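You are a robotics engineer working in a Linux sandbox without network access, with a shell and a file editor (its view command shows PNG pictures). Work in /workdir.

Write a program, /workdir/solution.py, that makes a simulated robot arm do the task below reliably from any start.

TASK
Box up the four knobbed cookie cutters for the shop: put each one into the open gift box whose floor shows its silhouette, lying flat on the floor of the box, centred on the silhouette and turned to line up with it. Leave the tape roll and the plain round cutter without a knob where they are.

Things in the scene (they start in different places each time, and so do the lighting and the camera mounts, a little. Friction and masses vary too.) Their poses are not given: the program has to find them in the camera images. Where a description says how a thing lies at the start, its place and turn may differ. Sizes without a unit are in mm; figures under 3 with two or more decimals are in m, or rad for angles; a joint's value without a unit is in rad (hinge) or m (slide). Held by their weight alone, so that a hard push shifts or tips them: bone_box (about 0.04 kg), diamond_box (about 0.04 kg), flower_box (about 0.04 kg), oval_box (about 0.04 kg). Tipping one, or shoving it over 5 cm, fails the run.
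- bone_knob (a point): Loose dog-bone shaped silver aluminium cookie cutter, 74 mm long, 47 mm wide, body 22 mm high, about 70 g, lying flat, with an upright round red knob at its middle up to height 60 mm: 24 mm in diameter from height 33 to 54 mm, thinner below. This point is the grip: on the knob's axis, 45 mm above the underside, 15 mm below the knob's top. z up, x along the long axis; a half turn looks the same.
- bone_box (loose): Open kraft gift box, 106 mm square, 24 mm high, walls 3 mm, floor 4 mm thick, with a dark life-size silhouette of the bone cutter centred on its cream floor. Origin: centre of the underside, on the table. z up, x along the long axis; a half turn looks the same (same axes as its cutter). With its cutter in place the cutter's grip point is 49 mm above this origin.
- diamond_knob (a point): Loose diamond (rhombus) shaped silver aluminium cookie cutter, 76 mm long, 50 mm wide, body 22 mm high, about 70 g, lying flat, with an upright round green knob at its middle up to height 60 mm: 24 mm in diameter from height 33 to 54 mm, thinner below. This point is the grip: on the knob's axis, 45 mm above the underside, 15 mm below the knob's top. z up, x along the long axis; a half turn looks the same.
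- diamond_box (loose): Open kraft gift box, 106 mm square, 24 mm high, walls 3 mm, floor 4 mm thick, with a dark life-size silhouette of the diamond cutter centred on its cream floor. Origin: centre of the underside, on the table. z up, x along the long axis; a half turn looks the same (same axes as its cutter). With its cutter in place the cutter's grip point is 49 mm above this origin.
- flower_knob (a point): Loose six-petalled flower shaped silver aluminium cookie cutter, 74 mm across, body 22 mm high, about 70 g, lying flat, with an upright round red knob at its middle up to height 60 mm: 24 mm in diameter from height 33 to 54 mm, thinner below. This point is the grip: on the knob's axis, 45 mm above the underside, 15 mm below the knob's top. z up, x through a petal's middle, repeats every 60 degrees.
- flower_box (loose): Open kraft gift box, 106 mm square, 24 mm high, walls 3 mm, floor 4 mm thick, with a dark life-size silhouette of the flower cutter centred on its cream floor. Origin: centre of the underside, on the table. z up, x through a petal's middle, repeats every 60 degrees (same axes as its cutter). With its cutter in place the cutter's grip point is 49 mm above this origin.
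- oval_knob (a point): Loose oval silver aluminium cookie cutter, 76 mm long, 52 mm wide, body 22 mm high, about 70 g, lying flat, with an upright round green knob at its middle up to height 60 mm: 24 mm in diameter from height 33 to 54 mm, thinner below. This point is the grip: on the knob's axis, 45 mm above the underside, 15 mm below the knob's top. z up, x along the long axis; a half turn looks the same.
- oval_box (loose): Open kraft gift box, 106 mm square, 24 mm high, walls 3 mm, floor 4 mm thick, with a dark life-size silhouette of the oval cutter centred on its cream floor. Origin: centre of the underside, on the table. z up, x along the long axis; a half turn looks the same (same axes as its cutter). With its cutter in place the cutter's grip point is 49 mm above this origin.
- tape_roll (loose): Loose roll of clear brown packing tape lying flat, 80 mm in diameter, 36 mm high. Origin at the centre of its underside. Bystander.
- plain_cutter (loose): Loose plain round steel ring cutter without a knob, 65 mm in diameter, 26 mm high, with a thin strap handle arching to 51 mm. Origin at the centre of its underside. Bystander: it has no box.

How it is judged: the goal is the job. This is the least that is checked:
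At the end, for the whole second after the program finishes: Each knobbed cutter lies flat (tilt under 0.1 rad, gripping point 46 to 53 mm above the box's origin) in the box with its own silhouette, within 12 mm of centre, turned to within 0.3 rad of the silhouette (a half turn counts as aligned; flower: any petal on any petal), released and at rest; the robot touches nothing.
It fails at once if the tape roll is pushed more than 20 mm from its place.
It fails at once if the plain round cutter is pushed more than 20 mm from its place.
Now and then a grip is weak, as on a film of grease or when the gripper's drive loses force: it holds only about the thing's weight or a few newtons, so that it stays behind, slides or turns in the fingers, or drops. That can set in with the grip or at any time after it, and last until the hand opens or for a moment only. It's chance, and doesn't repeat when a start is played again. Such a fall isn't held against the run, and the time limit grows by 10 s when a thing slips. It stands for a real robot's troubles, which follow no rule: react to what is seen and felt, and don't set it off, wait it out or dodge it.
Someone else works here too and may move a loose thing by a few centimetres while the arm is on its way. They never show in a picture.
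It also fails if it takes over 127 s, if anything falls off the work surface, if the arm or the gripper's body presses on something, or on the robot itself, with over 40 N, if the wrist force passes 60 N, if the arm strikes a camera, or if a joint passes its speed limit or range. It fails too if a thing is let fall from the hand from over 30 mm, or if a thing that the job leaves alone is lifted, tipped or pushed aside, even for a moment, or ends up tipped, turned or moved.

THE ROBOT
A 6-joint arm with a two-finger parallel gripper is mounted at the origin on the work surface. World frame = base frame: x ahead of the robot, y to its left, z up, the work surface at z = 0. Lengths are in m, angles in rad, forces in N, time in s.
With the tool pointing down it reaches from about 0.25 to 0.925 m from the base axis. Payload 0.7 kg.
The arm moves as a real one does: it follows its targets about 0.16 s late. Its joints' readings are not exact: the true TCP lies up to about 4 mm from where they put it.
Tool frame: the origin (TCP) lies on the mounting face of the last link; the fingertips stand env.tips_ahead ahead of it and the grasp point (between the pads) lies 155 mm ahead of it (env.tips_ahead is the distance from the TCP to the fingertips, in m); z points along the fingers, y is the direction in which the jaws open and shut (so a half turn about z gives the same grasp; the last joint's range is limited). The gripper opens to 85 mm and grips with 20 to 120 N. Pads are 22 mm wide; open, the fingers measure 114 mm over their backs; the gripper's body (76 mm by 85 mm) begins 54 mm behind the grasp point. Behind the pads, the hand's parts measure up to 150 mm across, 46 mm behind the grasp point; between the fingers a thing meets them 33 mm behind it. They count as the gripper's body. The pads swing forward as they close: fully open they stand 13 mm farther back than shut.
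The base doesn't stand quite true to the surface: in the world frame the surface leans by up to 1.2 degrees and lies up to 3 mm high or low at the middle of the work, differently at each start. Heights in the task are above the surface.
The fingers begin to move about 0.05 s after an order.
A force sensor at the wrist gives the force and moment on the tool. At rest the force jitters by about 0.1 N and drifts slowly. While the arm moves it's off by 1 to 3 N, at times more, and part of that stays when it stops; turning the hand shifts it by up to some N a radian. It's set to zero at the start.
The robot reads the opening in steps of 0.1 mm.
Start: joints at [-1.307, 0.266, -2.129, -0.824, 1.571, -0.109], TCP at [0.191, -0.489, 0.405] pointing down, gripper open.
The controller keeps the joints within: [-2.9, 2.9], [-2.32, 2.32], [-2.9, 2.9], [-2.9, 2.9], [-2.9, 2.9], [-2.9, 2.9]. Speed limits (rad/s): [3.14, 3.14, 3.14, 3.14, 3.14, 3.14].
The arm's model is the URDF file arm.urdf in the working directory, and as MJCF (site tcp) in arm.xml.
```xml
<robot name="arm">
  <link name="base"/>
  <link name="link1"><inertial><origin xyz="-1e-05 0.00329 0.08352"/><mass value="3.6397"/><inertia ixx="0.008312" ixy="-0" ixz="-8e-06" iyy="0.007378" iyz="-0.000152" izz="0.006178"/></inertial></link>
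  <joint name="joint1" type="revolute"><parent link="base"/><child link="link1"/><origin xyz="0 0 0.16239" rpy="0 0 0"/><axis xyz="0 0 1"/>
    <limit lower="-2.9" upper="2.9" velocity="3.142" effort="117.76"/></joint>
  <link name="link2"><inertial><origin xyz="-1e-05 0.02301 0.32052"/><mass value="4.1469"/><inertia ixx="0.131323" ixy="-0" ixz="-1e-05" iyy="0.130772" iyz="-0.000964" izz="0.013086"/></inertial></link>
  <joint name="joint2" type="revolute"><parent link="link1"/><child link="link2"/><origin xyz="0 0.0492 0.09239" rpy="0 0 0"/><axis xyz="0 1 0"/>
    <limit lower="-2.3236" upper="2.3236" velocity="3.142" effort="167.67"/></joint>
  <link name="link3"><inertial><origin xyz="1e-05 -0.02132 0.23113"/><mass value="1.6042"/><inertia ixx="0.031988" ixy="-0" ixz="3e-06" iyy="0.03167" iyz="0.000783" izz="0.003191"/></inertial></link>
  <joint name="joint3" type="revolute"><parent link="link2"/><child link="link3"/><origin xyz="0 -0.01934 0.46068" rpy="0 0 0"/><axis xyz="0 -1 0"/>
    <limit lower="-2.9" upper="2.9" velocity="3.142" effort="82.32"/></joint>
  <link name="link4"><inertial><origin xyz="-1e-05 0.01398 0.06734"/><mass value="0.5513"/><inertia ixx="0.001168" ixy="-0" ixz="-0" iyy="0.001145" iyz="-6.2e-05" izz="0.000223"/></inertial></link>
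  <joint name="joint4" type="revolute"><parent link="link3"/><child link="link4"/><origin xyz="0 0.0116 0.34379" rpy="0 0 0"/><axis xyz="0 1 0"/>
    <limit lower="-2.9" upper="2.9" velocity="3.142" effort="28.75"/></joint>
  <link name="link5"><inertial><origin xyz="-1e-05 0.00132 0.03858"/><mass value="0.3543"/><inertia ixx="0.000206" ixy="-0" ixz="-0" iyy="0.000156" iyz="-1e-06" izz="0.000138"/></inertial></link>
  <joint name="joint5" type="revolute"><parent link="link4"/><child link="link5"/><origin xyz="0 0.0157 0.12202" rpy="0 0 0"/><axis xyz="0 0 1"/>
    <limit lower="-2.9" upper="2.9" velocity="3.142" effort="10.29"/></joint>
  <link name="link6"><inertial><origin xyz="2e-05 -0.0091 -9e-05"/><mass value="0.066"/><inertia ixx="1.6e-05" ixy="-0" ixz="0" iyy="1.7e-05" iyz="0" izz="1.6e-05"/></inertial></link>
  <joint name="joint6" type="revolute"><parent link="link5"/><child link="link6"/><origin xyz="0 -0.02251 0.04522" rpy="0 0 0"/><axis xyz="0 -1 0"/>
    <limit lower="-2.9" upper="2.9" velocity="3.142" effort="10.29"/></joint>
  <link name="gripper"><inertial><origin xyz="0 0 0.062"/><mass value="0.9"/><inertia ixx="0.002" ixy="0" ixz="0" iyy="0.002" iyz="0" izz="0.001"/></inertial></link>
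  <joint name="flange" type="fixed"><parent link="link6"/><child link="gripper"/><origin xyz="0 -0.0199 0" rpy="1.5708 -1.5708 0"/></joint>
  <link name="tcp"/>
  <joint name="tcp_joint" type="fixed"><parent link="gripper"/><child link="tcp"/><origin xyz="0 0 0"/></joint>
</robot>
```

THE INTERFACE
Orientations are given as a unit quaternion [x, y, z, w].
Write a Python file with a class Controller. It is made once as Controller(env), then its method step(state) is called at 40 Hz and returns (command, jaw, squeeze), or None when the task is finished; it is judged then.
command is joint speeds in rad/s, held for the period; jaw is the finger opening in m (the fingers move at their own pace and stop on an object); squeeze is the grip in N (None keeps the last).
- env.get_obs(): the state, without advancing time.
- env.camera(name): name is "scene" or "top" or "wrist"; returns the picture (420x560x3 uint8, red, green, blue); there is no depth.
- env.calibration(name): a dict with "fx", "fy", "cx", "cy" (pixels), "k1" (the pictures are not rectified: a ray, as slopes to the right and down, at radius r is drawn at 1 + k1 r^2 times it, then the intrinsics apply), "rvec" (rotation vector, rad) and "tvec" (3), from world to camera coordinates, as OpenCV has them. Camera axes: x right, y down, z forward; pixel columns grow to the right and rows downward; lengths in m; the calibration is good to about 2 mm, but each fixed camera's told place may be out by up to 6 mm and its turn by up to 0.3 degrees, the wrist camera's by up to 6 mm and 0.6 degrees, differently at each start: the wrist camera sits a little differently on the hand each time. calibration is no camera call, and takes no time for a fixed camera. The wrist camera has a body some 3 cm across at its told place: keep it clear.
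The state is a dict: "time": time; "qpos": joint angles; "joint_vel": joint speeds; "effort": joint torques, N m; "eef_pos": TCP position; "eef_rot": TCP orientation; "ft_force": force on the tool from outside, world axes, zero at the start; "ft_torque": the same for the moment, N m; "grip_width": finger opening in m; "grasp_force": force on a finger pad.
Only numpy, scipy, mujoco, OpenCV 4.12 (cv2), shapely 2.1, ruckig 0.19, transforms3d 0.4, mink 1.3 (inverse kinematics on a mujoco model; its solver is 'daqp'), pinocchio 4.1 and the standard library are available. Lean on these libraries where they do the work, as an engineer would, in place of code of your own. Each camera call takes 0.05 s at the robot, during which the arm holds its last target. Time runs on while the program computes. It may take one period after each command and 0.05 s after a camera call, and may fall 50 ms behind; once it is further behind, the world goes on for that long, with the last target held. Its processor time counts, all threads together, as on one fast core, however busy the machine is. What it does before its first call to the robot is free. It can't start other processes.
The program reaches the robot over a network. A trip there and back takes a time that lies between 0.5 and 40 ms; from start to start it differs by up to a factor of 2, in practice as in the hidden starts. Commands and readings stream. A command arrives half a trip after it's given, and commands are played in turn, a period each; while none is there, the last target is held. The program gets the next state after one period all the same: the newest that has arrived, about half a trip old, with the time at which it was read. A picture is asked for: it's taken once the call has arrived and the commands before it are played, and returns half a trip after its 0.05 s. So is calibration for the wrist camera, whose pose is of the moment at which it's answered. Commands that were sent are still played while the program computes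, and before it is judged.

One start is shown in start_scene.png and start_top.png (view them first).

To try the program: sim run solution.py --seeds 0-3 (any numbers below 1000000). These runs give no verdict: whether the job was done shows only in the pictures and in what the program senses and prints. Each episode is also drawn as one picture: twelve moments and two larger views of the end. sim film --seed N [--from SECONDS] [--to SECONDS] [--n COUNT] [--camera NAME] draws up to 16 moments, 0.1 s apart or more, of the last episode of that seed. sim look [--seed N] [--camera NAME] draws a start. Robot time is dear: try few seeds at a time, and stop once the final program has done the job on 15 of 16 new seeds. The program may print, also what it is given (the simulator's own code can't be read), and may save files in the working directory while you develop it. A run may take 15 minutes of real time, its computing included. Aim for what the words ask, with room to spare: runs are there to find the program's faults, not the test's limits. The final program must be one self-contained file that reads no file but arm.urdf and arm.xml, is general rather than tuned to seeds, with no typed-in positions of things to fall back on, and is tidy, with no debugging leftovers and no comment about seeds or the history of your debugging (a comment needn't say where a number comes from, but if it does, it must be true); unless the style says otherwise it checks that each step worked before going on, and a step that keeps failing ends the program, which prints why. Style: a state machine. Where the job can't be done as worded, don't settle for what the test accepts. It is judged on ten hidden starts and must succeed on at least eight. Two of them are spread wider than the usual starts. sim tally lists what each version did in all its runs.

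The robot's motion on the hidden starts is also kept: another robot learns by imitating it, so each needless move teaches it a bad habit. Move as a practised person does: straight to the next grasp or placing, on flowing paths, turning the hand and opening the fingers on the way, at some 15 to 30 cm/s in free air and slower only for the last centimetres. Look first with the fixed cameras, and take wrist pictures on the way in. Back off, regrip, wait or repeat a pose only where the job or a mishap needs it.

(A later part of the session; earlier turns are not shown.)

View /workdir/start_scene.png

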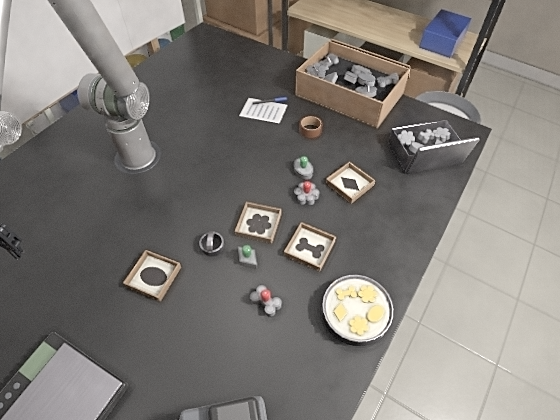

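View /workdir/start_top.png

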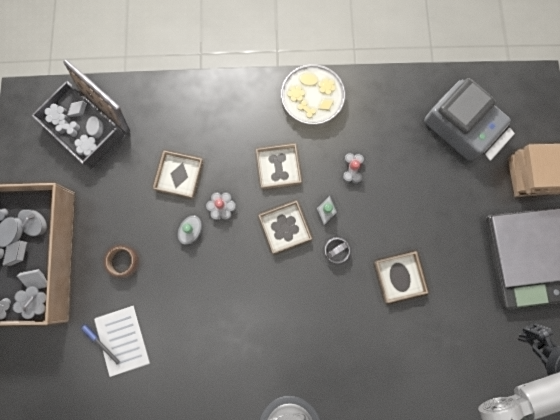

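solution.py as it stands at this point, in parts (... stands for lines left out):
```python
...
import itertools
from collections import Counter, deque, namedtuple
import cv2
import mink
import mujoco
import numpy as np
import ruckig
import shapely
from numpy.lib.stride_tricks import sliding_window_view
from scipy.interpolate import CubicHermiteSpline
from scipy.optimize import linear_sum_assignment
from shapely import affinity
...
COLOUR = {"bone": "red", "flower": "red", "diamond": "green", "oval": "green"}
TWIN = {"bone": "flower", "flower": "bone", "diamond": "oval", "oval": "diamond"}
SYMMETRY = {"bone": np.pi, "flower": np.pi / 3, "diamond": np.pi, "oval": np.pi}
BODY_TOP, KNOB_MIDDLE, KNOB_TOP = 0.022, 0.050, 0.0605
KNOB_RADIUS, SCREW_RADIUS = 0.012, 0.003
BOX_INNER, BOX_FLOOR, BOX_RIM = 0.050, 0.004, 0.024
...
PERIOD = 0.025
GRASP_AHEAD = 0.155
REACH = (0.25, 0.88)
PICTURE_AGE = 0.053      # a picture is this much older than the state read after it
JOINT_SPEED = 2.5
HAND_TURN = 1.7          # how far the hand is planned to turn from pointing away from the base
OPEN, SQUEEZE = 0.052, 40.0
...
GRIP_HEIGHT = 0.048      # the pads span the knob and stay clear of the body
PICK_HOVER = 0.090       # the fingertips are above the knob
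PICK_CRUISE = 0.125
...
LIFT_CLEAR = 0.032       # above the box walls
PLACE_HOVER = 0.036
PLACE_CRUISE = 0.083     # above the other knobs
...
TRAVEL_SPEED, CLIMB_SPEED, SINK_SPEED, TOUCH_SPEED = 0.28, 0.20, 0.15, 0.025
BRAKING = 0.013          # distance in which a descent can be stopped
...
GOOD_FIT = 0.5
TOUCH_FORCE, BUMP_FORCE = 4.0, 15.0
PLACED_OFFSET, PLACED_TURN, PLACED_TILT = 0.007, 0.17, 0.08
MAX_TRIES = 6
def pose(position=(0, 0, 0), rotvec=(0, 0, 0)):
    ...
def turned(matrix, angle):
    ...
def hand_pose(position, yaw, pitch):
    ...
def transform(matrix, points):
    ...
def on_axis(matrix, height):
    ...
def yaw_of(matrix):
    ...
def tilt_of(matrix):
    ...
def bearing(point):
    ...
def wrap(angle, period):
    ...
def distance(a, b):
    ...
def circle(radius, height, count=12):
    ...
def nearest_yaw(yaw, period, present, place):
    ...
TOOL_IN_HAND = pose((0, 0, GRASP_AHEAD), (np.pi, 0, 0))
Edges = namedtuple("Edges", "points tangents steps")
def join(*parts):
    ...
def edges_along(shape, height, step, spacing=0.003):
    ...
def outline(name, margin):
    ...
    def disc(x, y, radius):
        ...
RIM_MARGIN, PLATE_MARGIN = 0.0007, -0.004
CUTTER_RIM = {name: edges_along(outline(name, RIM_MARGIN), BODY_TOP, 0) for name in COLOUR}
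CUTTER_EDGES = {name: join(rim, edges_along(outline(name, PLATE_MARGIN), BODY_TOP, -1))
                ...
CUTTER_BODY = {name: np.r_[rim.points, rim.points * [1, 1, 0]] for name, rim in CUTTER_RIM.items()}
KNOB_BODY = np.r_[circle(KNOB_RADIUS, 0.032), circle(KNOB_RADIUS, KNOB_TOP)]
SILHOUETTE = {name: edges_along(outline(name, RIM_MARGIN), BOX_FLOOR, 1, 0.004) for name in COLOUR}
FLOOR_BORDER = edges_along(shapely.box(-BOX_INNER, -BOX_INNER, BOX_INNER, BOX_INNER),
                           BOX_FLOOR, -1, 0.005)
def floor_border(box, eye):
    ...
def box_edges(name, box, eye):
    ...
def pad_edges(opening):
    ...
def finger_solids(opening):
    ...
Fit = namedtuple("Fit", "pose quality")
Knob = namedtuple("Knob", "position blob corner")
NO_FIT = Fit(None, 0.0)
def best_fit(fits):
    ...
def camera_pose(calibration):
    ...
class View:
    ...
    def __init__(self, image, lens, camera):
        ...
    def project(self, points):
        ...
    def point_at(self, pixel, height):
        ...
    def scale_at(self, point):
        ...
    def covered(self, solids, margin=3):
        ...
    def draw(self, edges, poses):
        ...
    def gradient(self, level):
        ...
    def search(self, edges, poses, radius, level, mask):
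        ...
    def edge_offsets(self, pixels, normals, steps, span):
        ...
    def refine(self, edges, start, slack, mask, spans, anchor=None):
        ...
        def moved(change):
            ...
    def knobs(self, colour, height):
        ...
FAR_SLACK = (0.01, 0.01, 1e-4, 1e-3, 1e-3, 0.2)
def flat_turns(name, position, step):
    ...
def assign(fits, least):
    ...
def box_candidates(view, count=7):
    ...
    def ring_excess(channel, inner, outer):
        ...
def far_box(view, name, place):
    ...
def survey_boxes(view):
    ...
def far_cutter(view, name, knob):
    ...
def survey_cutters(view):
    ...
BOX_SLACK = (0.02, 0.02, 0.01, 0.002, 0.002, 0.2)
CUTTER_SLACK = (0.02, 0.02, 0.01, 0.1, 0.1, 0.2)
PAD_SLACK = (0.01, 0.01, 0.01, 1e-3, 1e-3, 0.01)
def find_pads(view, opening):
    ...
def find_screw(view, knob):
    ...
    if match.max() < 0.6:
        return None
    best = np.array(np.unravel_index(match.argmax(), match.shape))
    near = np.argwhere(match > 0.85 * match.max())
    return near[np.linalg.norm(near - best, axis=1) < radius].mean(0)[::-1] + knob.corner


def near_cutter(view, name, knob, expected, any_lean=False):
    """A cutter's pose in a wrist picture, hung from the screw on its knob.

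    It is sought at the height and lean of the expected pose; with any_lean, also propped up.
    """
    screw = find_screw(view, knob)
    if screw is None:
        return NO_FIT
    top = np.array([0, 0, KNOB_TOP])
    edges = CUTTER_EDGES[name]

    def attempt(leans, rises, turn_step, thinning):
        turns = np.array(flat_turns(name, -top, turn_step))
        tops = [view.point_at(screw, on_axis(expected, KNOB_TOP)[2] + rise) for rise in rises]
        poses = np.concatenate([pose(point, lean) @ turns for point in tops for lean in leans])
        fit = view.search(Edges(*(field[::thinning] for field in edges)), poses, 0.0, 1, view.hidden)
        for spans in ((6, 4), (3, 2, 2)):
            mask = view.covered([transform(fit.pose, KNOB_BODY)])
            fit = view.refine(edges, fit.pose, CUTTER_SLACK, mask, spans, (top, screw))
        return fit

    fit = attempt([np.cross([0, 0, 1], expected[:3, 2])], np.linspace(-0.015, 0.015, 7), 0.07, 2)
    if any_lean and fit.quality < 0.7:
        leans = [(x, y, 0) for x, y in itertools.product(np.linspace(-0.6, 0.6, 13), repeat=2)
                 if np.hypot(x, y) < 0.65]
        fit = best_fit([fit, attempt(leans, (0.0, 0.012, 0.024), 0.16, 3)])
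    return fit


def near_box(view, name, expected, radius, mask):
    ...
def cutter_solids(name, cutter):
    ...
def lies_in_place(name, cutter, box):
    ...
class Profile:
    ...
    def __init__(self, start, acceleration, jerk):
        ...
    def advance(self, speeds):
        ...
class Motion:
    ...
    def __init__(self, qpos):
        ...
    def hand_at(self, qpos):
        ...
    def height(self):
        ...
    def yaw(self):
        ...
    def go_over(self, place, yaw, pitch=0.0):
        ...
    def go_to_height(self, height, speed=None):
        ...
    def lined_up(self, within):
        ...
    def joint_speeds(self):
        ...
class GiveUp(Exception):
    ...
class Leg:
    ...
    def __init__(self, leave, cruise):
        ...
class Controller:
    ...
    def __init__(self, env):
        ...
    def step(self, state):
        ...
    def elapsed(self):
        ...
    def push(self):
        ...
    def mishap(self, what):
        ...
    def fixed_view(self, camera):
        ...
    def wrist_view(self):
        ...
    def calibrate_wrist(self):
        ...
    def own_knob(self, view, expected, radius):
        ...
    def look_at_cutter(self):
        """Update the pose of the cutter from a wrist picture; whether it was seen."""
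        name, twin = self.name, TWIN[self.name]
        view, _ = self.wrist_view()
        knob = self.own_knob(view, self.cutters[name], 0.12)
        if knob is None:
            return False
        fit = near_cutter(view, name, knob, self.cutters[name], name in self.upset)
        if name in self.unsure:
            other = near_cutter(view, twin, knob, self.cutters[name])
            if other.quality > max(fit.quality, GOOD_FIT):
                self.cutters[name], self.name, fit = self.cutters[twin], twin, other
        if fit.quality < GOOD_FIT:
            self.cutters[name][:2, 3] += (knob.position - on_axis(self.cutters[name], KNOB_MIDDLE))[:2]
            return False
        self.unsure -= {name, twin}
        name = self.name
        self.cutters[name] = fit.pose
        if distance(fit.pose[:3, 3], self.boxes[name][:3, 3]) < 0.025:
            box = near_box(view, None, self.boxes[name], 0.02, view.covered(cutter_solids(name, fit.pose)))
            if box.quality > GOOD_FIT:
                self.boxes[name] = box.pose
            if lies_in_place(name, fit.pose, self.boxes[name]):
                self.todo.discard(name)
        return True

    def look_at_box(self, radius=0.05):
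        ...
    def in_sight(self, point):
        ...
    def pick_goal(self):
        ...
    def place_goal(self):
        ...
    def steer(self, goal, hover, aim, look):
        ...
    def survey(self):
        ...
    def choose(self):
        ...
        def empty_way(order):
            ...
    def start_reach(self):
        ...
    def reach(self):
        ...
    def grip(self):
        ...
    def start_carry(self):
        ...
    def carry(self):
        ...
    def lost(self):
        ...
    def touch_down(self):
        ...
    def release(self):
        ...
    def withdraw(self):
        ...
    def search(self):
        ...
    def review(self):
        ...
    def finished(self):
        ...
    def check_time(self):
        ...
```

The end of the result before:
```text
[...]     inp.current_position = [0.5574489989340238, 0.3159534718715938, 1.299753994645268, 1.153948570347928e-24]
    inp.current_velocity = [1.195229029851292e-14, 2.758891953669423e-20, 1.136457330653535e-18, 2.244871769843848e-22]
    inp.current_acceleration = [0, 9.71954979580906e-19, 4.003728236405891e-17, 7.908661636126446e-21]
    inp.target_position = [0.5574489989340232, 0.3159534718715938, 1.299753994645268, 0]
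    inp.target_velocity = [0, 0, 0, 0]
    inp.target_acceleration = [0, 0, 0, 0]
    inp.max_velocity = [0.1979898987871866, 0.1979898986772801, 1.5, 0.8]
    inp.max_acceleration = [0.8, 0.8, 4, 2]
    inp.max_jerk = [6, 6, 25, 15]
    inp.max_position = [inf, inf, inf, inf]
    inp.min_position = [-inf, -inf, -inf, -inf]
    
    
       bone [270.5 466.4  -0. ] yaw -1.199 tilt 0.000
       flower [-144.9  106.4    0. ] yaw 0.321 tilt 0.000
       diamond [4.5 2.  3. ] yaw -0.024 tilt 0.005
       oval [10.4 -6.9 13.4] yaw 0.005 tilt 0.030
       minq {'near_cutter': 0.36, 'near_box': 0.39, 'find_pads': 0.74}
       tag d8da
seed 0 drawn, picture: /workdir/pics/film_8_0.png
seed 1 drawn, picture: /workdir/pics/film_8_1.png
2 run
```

```bash
cd /workdir; cat > show.py <<'E'
import sys,pickle
from solution import *
np.set_printoptions(precision=4,suppress=True,linewidth=170)
def load(t): return pickle.load(open(f'data/r_{t}.pkl','rb'))
def ov(v,e,p,im,col):
    for u in v.project(transform(p,e.points)): cv2.circle(im,tuple((u+.5).astype(int).tolist()),1,col,-1)
def sheet(ims,f='m0.png'):
    while len(ims)%3: ims.append(ims[0]*0)
    cv2.imwrite(f,np.vstack([np.hstack(ims[k:k+3]) for k in range(0,len(ims),3)]))
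if __name__=='__main__':
    L=load(sys.argv[1]);t0,t1=float(sys.argv[2]),float(sys.argv[3]);st=sys.argv[4:] ;ims=[]
    for i,p in enumerate(L['pics']):
        if not t0<=p['t']<=t1 or (st and p['state'] not in st): continue
        v=View(p['im'],p['lens'],p['cam']);im=p['im'][...,::-1].copy();txt=f"{i} {p['t']:.1f} {p['state']}"
        for fn,k,n,(P,q),dt in L['fits']:
            if k!=i or fn=='find_pads':continue
            txt+=f' {fn[5]}{q:.2f}'
            if P is None: continue
            print(i,round(p['t'],2),p['state'],fn,n,P[:3,3],P[:2,2],round(yaw_of(P),3),round(q,2),round(dt*1e3),(np.linalg.inv(p['cam'])@P)[:3,3] if fn=='near_cutter' else '')
            ov(v,CUTTER_EDGES[n] if fn=='near_cutter' else box_edges(n,P,v.eye),P,im,(255,0,0) if fn=='near_cutter' else (0,0,255))
        cv2.putText(im,txt,(5,18),0,.55,(0,255,255),2);ims.append(im)
    sheet(ims[:12])
E
python3 show.py 9751 0 30 carry withdraw; cp m0.png m1.png; python3 show.py d8da 1 11
```

View /workdir/m1.png

View /workdir/m0.png

```text
4 6.05 carry near_cutter oval [0.4418 0.3224 0.0858] [ 0.0338 -0.0231] 0.128 0.94 16 [0.0186 0.026  0.1892]
4 6.05 carry near_box oval [ 0.4354  0.2286 -0.0001] [ 0.002  -0.0001] 2.844 0.48 36 
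5 6.54 carry near_cutter oval [0.4453 0.2368 0.0699] [-0.0093 -0.0044] 2.884 0.9 12 [0.0184 0.0248 0.1914]
5 6.54 carry near_box oval [0.4365 0.2294 0.0025] [ 0.0005 -0.0007] 3.02 0.54 40 
6 6.86 carry near_cutter oval [0.4433 0.2303 0.0375] [ 0.0059 -0.0238] 2.864 0.84 12 [0.0185 0.0255 0.1901]
6 6.86 carry near_box oval [ 0.4373  0.2289 -0.0008] [ 0.0006 -0.0014] 3.013 0.39 84 
7 7.08 carry near_cutter oval [0.441  0.2294 0.035 ] [ 0.0117 -0.0211] 2.908 0.87 8 [0.0186 0.0256 0.19  ]
7 7.08 carry near_box oval [ 0.4376  0.224  -0.0027] [ 0.0001 -0.0005] 2.913 0.67 32 
8 8.04 withdraw near_cutter oval [0.4412 0.2272 0.0074] [-0.0002 -0.0147] 2.953 0.86 16 [0.0122 0.0253 0.1945]
8 8.04 withdraw near_box None [ 0.439   0.2247 -0.0027] [0.001  0.0001] 2.908 0.91 8 
10 11.12 carry near_cutter flower [0.6108 0.269  0.0874] [-0.0336 -0.0033] 0.811 0.84 12 [0.0179 0.0237 0.1909]
10 11.12 carry near_box flower [ 0.6469  0.2122 -0.0001] [ 0.0003 -0.0005] 2.794 1.0 32 
11 11.49 carry near_cutter flower [0.6497 0.2157 0.0683] [-0.0268 -0.0062] 0.669 0.85 12 [0.018  0.024  0.1909]
11 11.49 carry near_box flower [0.6455 0.2115 0.0036] [ 0.0012 -0.0004] 2.872 0.41 36 
12 11.71 carry near_cutter flower [0.6552 0.2103 0.0449] [-0.0272 -0.0124] 0.669 0.86 8 [0.0181 0.0242 0.1901]
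12 11.71 carry near_box flower [ 0.6467  0.211  -0.0025] [-0.0005 -0.0013] 2.702 0.44 40 
13 11.93 carry near_cutter flower [0.6498 0.2089 0.0329] [-0.0334 -0.013 ] 0.691 0.84 16 [0.0178 0.0241 0.1899]
13 11.93 carry near_box flower [ 0.6475  0.2103 -0.0007] [ 0.0004 -0.0011] 2.708 0.51 156 
14 12.98 withdraw near_cutter flower [0.648  0.2118 0.0074] [-0.0201 -0.018 ] 0.622 0.85 8 [0.0152 0.024  0.1923]
14 12.98 withdraw near_box None [ 0.6505  0.2062 -0.0033] [-0.0013 -0.0024] 2.785 0.81 4 
17 16.01 carry near_cutter bone [0.5981 0.0207 0.0846] [ 0.0128 -0.0208] 2.306 0.76 16 [0.0183 0.0236 0.1905]
17 16.01 carry near_box bone [ 0.6359 -0.0334 -0.0031] [-0.0001 -0.0006] 2.795 0.99 64 
18 16.45 carry near_cutter bone [ 0.6263 -0.0254  0.0658] [0.0282 0.0046] 2.76 0.79 8 [0.0196 0.0234 0.191 ]
18 16.45 carry near_box bone [ 0.6366 -0.0333 -0.0031] [ 0.0023 -0.0015] 2.801 0.71 32 
19 17.39 withdraw near_cutter bone [ 0.639  -0.0326  0.0053] [ 0.0063 -0.0239] 2.771 0.83 12 [0.0171 0.0193 0.1942]
19 17.39 withdraw near_box None [ 0.6423 -0.0352 -0.0024] [ 0.0023 -0.0015] 2.801 0.96 8 
21 20.57 carry near_cutter diamond [ 0.5437 -0.2821  0.0806] [-0.0153 -0.0235] 0.522 0.9 12 [0.0174 0.0257 0.1924]
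21 20.57 carry near_box diamond [ 0.565  -0.3548 -0.0053] [-0.0005 -0.0007] 0.166 0.69 52 
22 21.02 carry near_cutter diamond [ 0.556  -0.3481  0.0631] [-0.0213 -0.0222] 0.175 0.81 12 [0.0172 0.0257 0.1916]
22 21.02 carry near_box diamond [ 0.565  -0.355  -0.0055] [-0.0002 -0.0041] 0.165 0.66 32 
23 21.98 withdraw near_cutter diamond [ 0.5638 -0.3572  0.0006] [-0.0121 -0.0165] 0.158 0.81 8 [0.0174 0.021  0.1979]
23 21.98 withdraw near_box None [ 0.5661 -0.3596 -0.0059] [-0.0002 -0.0039] 0.163 0.93 4 
2 1.62 reach near_cutter diamond [ 0.3821 -0.2889  0.0035] [ 0.0105 -0.0091] 1.96 1.0 12 [-0.0073  0.0068  0.2574]
2 1.62 reach near_cutter oval [ 0.3806 -0.2804 -0.0201] [-0.0075  0.0159] 1.83 0.36 11 [-0.0088  0.008   0.2825]
3 4.58 carry near_cutter diamond [0.3778 0.1108 0.088 ] [0.0419 0.0043] 2.866 0.83 12 [0.0129 0.0239 0.1876]
3 4.58 carry near_box diamond [0.3819 0.1974 0.0094] [0.0035 0.0008] -0.075 0.67 52 
4 5.29 carry near_cutter diamond [0.3825 0.2058 0.0735] [-0.0307  0.0066] 3.083 0.91 12 [0.0133 0.0223 0.1937]
4 5.29 carry near_box diamond [0.3818 0.196  0.0111] [0.0036 0.0012] -0.06 0.75 52 
5 6.65 withdraw near_cutter diamond [0.3822 0.1935 0.0056] [ 0.0268 -0.0051] 3.038 0.99 12 [0.0146 0.0154 0.2066]
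5 6.65 withdraw near_box None [0.3824 0.1952 0.0099] [-0.0005  0.0017] -0.062 0.92 8 
6 6.77 reach near_cutter diamond [0.3823 0.1936 0.007 ] [ 0.0239 -0.0042] 3.037 0.94 12 [0.0139 0.009  0.2218]
6 6.77 reach near_box None [0.3819 0.1954 0.011 ] [0.0012 0.0015] -0.062 0.97 8 
7 7.2 reach near_cutter diamond [0.382  0.1939 0.0066] [ 0.025  -0.0043] 3.037 0.99 12 [0.0121 0.0026 0.2567]
7 7.2 reach near_box None [0.3815 0.1963 0.0109] [0.0009 0.0018] -0.062 0.9 8 
8 8.42 carry near_cutter diamond [0.3792 0.193  0.0206] [0.0881 0.0014] 3.045 0.86 12 [0.0124 0.0263 0.1868]
8 8.42 carry near_box diamond [0.3823 0.195  0.0114] [0.0017 0.0018] -0.062 0.84 112 
9 8.62 carry near_cutter diamond [0.3787 0.1928 0.0448] [ 0.0662 -0.0011] 3.04 0.93 8 [0.0124 0.0258 0.1879]
9 8.62 carry near_box diamond [0.3831 0.1976 0.0172] [0.0019 0.0025] -0.064 0.73 36 
10 10.19 withdraw near_cutter diamond [0.3831 0.1976 0.0073] [ 0.0245 -0.0043] 3.08 0.83 12 [0.0114 0.0169 0.2143]
10 10.19 withdraw near_box None [0.3846 0.1978 0.0168] [-0.0049  0.0032] -0.062 0.66 4 
11 10.3 reach near_cutter diamond [0.3835 0.1979 0.0071] [ 0.0208 -0.0047] 3.079 0.88 8 [0.0107 0.0111 0.2325]
11 10.3 reach near_box None [0.383  0.2063 0.014 ] [-0.0107  0.0029] -0.055 0.78 8 
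12 10.82 reach near_cutter diamond [0.3832 0.1981 0.007 ] [ 0.0251 -0.0034] 3.074 0.89 12 [0.0137 0.0022 0.2587]
12 10.82 reach near_box None [0.3818 0.1962 0.0111] [-0.0085  0.0027] -0.061 0.89 8
```

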